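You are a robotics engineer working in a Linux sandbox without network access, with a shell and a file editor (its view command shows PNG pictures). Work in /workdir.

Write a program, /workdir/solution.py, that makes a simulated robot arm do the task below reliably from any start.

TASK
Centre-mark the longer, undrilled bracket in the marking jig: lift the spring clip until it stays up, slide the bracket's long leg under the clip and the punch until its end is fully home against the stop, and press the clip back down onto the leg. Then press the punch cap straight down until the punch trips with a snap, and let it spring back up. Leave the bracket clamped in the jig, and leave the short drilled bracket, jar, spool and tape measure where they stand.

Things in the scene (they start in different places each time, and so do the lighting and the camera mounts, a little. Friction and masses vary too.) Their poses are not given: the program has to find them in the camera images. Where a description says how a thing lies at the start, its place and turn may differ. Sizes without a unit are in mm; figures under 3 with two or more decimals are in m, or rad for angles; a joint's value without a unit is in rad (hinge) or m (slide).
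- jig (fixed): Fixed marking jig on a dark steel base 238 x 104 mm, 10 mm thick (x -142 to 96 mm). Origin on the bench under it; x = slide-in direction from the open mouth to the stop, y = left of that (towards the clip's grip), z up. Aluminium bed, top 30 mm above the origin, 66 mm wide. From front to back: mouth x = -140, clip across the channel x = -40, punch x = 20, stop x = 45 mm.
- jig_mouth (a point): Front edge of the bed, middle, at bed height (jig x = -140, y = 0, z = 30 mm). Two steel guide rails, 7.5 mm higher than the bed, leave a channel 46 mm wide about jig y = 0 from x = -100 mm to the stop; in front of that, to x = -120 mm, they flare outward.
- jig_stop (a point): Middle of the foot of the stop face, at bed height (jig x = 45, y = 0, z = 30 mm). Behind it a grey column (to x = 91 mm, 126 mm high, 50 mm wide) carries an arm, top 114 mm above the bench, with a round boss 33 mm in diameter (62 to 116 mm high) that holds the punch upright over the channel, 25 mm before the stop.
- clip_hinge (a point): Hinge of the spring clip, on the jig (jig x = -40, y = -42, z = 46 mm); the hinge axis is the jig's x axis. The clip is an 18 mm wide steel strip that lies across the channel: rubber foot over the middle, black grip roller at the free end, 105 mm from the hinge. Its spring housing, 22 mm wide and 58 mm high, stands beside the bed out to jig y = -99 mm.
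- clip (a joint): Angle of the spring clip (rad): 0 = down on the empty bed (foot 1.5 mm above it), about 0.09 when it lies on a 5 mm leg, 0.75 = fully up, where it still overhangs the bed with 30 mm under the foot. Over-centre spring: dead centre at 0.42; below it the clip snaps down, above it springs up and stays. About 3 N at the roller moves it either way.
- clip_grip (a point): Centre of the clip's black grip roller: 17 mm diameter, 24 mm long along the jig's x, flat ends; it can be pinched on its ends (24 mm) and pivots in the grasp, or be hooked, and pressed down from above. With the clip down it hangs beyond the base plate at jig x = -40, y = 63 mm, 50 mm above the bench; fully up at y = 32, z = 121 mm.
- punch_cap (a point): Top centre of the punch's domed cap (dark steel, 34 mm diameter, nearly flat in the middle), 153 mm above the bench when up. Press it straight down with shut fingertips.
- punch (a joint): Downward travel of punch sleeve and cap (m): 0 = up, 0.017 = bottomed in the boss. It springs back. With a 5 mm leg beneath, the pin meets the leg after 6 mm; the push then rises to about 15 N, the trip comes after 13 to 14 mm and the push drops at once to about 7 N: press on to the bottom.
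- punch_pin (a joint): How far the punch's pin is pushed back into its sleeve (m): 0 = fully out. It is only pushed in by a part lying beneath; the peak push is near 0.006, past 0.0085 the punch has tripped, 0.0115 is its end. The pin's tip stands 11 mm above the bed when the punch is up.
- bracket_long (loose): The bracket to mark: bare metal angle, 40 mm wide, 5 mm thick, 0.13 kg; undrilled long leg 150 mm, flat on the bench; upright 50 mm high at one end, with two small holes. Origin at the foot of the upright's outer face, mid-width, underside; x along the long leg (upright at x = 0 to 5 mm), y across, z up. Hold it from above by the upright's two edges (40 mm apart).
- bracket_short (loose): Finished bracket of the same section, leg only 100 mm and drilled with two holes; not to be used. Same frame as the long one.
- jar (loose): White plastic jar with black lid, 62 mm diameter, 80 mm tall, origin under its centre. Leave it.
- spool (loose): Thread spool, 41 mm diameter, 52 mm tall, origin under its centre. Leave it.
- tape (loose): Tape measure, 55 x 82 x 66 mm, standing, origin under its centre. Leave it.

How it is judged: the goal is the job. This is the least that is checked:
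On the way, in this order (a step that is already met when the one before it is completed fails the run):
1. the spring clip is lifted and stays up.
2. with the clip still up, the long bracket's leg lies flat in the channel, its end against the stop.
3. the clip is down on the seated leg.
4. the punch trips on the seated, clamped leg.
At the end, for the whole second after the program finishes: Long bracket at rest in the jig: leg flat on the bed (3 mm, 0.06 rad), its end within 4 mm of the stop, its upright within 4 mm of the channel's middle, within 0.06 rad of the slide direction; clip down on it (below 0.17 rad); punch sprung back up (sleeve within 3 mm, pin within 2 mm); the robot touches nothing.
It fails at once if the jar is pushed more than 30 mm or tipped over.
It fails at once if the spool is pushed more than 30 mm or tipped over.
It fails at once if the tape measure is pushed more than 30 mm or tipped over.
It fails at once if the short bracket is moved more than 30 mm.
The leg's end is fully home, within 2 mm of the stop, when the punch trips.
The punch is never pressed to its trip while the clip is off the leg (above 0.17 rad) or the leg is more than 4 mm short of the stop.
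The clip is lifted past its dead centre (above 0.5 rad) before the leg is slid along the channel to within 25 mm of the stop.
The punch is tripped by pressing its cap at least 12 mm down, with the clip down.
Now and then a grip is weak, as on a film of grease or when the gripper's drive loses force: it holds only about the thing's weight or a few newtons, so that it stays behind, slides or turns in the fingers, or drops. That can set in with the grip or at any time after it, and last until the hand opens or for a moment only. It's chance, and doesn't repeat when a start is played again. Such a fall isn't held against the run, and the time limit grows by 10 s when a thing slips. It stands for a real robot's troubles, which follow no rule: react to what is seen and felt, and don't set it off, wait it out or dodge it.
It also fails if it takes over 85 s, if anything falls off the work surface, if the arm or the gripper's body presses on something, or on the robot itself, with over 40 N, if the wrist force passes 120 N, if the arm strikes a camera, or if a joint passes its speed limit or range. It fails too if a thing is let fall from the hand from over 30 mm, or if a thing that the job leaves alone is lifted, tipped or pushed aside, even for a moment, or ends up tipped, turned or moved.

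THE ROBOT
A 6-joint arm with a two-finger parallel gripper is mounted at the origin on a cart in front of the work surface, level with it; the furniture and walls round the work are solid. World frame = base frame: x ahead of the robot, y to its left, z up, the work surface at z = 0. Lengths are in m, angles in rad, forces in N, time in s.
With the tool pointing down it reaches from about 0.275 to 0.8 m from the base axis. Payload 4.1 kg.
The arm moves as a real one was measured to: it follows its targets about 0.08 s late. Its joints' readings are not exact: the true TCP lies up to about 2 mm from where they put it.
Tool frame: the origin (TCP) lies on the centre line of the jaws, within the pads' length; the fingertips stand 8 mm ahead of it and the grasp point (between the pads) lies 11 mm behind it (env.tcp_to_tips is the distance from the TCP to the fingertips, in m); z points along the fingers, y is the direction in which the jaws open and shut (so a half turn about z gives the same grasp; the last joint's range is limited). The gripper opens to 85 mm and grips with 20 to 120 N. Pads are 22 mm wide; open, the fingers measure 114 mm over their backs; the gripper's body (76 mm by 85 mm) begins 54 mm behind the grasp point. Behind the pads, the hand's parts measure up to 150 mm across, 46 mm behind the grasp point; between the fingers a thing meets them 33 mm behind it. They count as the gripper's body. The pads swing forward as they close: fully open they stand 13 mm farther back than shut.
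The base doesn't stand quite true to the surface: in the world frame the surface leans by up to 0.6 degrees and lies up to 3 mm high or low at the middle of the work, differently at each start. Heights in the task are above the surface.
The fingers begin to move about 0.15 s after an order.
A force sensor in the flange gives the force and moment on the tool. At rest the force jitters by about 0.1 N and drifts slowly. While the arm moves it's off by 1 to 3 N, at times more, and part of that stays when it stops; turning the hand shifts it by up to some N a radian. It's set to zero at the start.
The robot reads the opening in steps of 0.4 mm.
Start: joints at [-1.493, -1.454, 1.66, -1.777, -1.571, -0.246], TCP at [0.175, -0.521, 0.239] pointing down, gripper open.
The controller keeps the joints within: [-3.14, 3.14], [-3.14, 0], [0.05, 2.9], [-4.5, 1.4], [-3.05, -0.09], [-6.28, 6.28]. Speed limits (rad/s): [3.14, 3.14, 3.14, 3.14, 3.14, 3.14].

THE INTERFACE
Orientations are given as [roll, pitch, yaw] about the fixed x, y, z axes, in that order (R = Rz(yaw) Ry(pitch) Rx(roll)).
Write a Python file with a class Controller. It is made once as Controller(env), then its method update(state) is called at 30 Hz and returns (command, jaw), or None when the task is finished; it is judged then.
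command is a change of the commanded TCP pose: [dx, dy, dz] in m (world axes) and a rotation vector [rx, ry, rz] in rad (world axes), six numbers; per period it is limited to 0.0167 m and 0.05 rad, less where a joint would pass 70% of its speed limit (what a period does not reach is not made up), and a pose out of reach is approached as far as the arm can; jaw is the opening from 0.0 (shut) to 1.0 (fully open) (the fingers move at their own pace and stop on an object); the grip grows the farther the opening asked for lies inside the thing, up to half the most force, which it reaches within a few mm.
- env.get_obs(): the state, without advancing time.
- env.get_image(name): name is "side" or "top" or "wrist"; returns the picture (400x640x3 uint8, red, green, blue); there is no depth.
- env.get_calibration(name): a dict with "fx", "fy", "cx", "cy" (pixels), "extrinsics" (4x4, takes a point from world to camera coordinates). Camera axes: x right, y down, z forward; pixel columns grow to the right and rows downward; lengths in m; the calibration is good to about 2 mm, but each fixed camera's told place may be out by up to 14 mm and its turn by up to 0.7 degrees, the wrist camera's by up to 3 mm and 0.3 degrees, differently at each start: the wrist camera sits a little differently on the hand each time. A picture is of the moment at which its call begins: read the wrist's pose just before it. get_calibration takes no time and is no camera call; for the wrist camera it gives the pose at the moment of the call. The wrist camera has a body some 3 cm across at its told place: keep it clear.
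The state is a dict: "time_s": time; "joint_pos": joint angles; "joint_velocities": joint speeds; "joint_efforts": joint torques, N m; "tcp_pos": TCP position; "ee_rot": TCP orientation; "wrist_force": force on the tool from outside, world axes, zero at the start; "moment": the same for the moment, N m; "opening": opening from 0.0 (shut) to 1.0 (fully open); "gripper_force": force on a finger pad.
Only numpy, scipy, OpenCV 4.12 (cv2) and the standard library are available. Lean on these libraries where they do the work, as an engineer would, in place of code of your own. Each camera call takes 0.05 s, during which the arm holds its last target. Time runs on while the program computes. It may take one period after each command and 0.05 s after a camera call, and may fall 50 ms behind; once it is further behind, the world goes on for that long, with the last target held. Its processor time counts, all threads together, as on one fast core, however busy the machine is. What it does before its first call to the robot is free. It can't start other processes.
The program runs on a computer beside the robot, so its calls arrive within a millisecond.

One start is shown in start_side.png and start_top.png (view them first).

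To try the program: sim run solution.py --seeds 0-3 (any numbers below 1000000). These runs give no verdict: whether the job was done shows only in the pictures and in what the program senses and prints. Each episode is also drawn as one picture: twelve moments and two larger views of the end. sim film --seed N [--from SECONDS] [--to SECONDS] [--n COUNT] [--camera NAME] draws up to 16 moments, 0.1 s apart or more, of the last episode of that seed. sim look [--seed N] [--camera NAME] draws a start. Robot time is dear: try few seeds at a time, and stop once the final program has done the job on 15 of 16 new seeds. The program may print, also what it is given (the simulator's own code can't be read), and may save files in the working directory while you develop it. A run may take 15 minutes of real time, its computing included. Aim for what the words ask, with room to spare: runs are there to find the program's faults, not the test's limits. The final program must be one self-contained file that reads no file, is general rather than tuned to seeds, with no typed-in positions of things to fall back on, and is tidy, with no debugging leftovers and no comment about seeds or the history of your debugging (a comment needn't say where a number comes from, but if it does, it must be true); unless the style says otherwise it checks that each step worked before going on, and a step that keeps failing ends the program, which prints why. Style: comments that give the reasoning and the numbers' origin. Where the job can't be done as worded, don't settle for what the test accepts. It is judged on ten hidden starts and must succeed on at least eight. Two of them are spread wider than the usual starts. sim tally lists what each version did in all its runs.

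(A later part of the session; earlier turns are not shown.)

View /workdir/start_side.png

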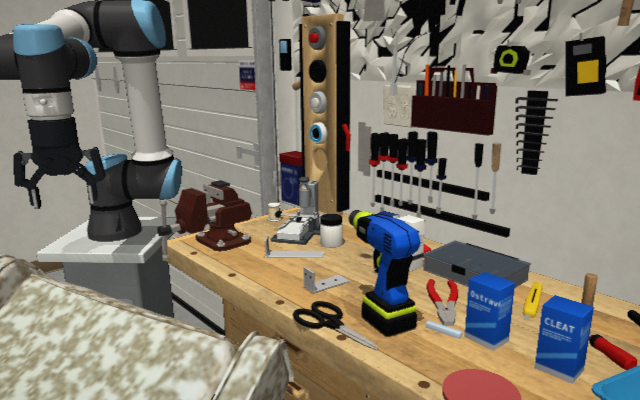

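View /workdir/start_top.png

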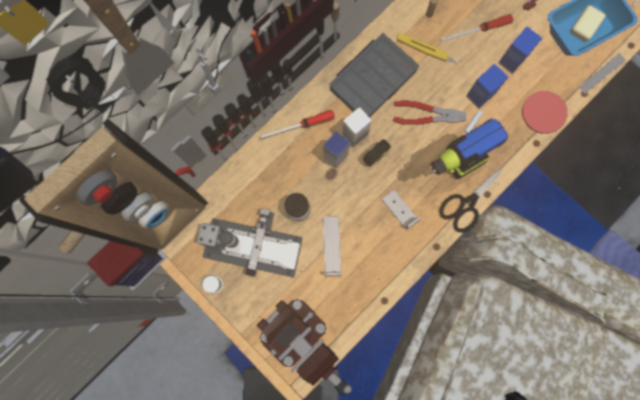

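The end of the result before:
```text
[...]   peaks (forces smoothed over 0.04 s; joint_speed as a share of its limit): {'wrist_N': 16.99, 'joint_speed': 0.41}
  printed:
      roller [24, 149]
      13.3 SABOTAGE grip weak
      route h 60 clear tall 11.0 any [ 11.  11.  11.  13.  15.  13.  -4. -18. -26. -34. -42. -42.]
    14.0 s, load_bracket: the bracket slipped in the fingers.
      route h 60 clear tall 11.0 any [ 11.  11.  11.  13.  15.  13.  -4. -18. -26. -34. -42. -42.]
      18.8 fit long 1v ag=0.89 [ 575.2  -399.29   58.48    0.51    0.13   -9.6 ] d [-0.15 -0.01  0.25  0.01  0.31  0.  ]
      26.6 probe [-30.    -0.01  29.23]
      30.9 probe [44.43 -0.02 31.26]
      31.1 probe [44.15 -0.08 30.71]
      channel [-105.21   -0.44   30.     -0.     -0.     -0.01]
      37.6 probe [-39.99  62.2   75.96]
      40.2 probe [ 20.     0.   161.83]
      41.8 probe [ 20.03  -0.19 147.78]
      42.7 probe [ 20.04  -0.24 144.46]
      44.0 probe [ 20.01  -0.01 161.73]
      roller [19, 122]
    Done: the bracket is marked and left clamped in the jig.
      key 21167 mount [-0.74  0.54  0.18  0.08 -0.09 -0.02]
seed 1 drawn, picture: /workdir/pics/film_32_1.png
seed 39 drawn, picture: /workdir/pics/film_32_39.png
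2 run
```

```bash
cd /workdir; md5sum solution.py; sim run solution.py --seeds 200-207 | grep -v "printed\|drawn"
```

```text
1986b0cd4a6e2a3365bfb94af3b4bd7e  solution.py
seed 200: ran (39.23 s, 0.52 s of it while the program computed)
  peaks (forces smoothed over 0.04 s; joint_speed as a share of its limit): {'wrist_N': 17.89, 'joint_speed': 0.58}
    Done: the bracket is marked and left clamped in the jig.
seed 201: ran (40.22 s, 0.4 s of it while the program computed)
  peaks (forces smoothed over 0.04 s; joint_speed as a share of its limit): {'wrist_N': 17.31, 'joint_speed': 0.42}
    Done: the bracket is marked and left clamped in the jig.
seed 202: ran (40.59 s, 0.46 s of it while the program computed)
  peaks (forces smoothed over 0.04 s; joint_speed as a share of its limit): {'wrist_N': 17.59, 'joint_speed': 0.53}
    Done: the bracket is marked and left clamped in the jig.
seed 203: ran (44.15 s, 0.5 s of it while the program computed)
  peaks (forces smoothed over 0.04 s; joint_speed as a share of its limit): {'wrist_N': 17.54, 'joint_speed': 0.54}
    14.0 s, load_bracket: the bracket slipped in the fingers.
    Done: the bracket is marked and left clamped in the jig.
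seed 204: ran (39.95 s, 0.45 s of it while the program computed)
  peaks (forces smoothed over 0.04 s; joint_speed as a share of its limit): {'wrist_N': 18.17, 'joint_speed': 0.42}
    Done: the bracket is marked and left clamped in the jig.
seed 205: ran (40.81 s, 0.46 s of it while the program computed)
  peaks (forces smoothed over 0.04 s; joint_speed as a share of its limit): {'wrist_N': 17.02, 'joint_speed': 0.55}
    Done: the bracket is marked and left clamped in the jig.
seed 206: ran (40.37 s, 0.43 s of it while the program computed)
  peaks (forces smoothed over 0.04 s; joint_speed as a share of its limit): {'wrist_N': 17.1, 'joint_speed': 0.41}
    Done: the bracket is marked and left clamped in the jig.
seed 207: ran (39.35 s, 0.53 s of it while the program computed)
  peaks (forces smoothed over 0.04 s; joint_speed as a share of its limit): {'wrist_N': 17.19, 'joint_speed': 0.54}
    Done: the bracket is marked and left clamped in the jig.
8 run
```

```bash
cd /workdir; sim run solution.py --seeds 208-215 | grep -v "printed\|drawn"
for s in $(seq 200 215); do p=$(sim film --seed $s --from 0 --to 90 --n 2 --camera top | awk '{print $2}'); cp $p d/ends_$s.png; done
python3 - <<'E'
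import cv2,glob,numpy as np
A=[];B=[]
for s in range(200,216):
    e=cv2.imread(f'd/ends_{s}.png'); a,b=e[110:380,100:470],e[110:380,700:1070]
    d=np.clip(cv2.absdiff(a,b).astype(int)*2+a//5,0,255).astype(np.uint8); cv2.putText(d,str(s),(2,15),0,.5,(0,255,255)); A.append(d)
    w=cv2.imread(sorted(glob.glob(f'pics/film_*_{s}.png'))[-1])[675:,:600]; w=cv2.resize(w,(480,360)); cv2.putText(w,str(s),(2,35),0,.6,(0,255,255)); B.append(w)
for n,L in (('m.png',A),('m2.png',B)): cv2.imwrite(n,np.vstack([np.hstack(L[i:i+4]) for i in range(0,16,4)]))
E
sim tally
```

View /workdir/m.png

View /workdir/m2.png

```text
seed 208: ran (41.21 s, 0.44 s of it while the program computed)
  peaks (forces smoothed over 0.04 s; joint_speed as a share of its limit): {'wrist_N': 17.06, 'joint_speed': 0.62}
    Done: the bracket is marked and left clamped in the jig.
seed 209: ran (40.77 s, 0.43 s of it while the program computed)
  peaks (forces smoothed over 0.04 s; joint_speed as a share of its limit): {'wrist_N': 18.34, 'joint_speed': 0.59}
    Done: the bracket is marked and left clamped in the jig.
seed 210: ran (39.85 s, 0.48 s of it while the program computed)
  peaks (forces smoothed over 0.04 s; joint_speed as a share of its limit): {'wrist_N': 17.32, 'joint_speed': 0.43}
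    Done: the bracket is marked and left clamped in the jig.
seed 211: ran (45.21 s, 0.39 s of it while the program computed)
  peaks (forces smoothed over 0.04 s; joint_speed as a share of its limit): {'wrist_N': 18.9, 'joint_speed': 0.55}
    14.3 s, load_bracket: the bracket slipped in the fingers.
    Done: the bracket is marked and left clamped in the jig.
seed 212: ran (41.43 s, 0.44 s of it while the program computed)
  peaks (forces smoothed over 0.04 s; joint_speed as a share of its limit): {'wrist_N': 17.84, 'joint_speed': 0.57}
    Done: the bracket is marked and left clamped in the jig.
seed 213: ran (39.67 s, 0.42 s of it while the program computed)
  peaks (forces smoothed over 0.04 s; joint_speed as a share of its limit): {'wrist_N': 17.92, 'joint_speed': 0.56}
    Done: the bracket is marked and left clamped in the jig.
seed 214: ran (40.86 s, 0.38 s of it while the program computed)
  peaks (forces smoothed over 0.04 s; joint_speed as a share of its limit): {'wrist_N': 19.34, 'joint_speed': 0.41}
    Done: the bracket is marked and left clamped in the jig.
seed 215: ran (40.57 s, 0.43 s of it while the program computed)
  peaks (forces smoothed over 0.04 s; joint_speed as a share of its limit): {'wrist_N': 17.16, 'joint_speed': 0.42}
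    Done: the bracket is marked and left clamped in the jig.
8 run
version 1, p0.py: 1 runs, on seeds 0; peak wrist force 0 N, highest fall 0 mm, largest shift of a thing to be left alone 0 mm
version 2, p1.py: 1 runs, on seeds 0; peak wrist force 2 N, highest fall 0 mm, largest shift of a thing to be left alone 0 mm
version 3, dev.py: 1 runs, on seeds 0; peak wrist force 14 N, highest fall 0 mm, largest shift of a thing to be left alone 0 mm
version 4, dev.py: 1 runs, on seeds 0; peak wrist force 30 N, highest fall 0 mm, largest shift of a thing to be left alone 0 mm
version 5, dev.py: 1 runs, on seeds 7; peak wrist force 18 N, highest fall 0 mm, largest shift of a thing to be left alone 0 mm
version 6, dev.py: 5 runs, on seeds 1-5; peak wrist force 19 N, highest fall 0 mm, largest shift of a thing to be left alone 0 mm
version 7, dev.py: 3 runs, on seeds 1-3; peak wrist force 18 N, highest fall 35 mm, largest shift of a thing to be left alone 0 mm
version 8, dev.py: 4 runs, on seeds 1-2,4,7; peak wrist force 18 N, highest fall 41 mm, largest shift of a thing to be left alone 1 mm
version 9, dev.py: 3 runs, on seeds 2,7,14; peak wrist force 20 N, highest fall 53 mm, largest shift of a thing to be left alone 1 mm
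version 10, solution.py: 10 runs, on seeds 100-109; peak wrist force 39 N, highest fall 0 mm, largest shift of a thing to be left alone 0 mm
version 11, dev.py: 2 runs, on seeds 1,39; peak wrist force 18 N, highest fall 43 mm, largest shift of a thing to be left alone 0 mm
version 12, solution.py as it stands: 16 runs, on seeds 200-215; peak wrist force 19 N, highest fall 0 mm, largest shift of a thing to be left alone 0 mm
```

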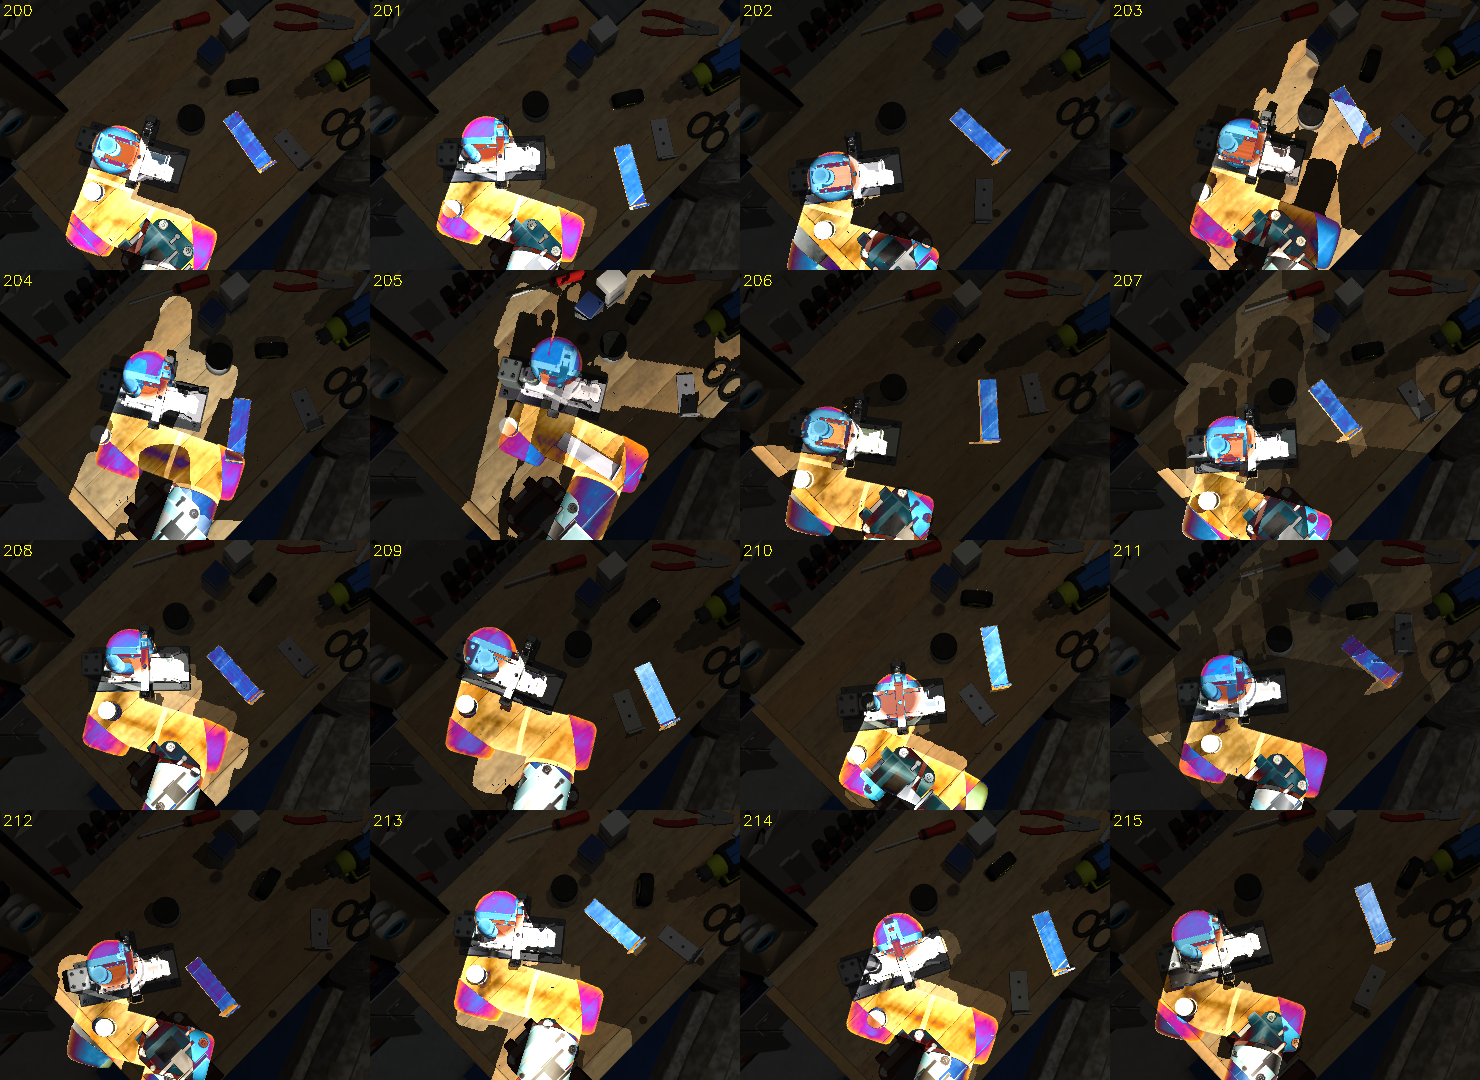

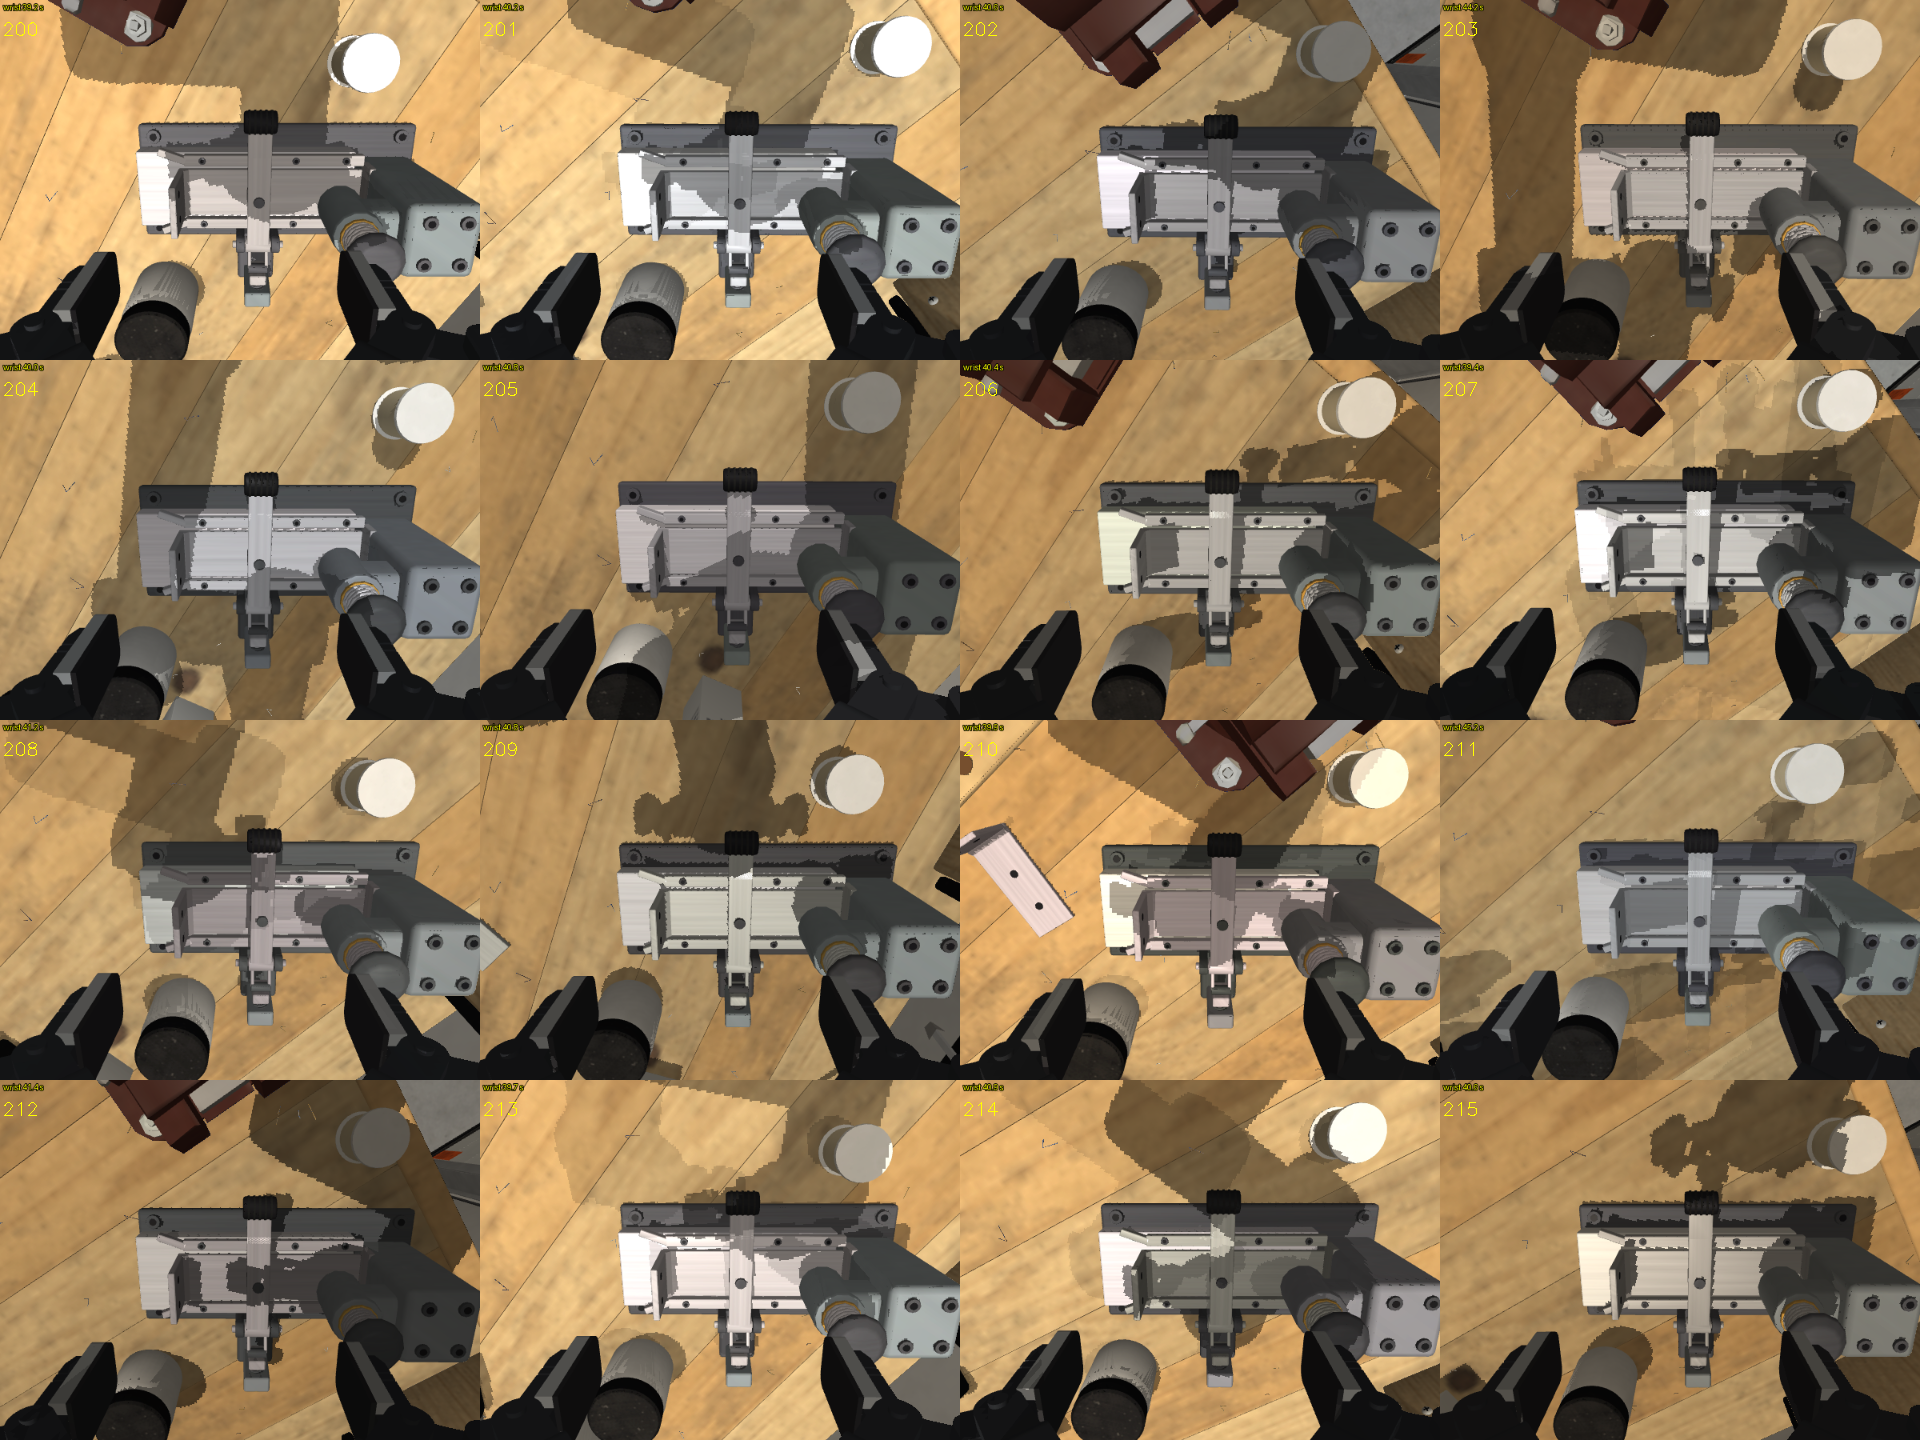

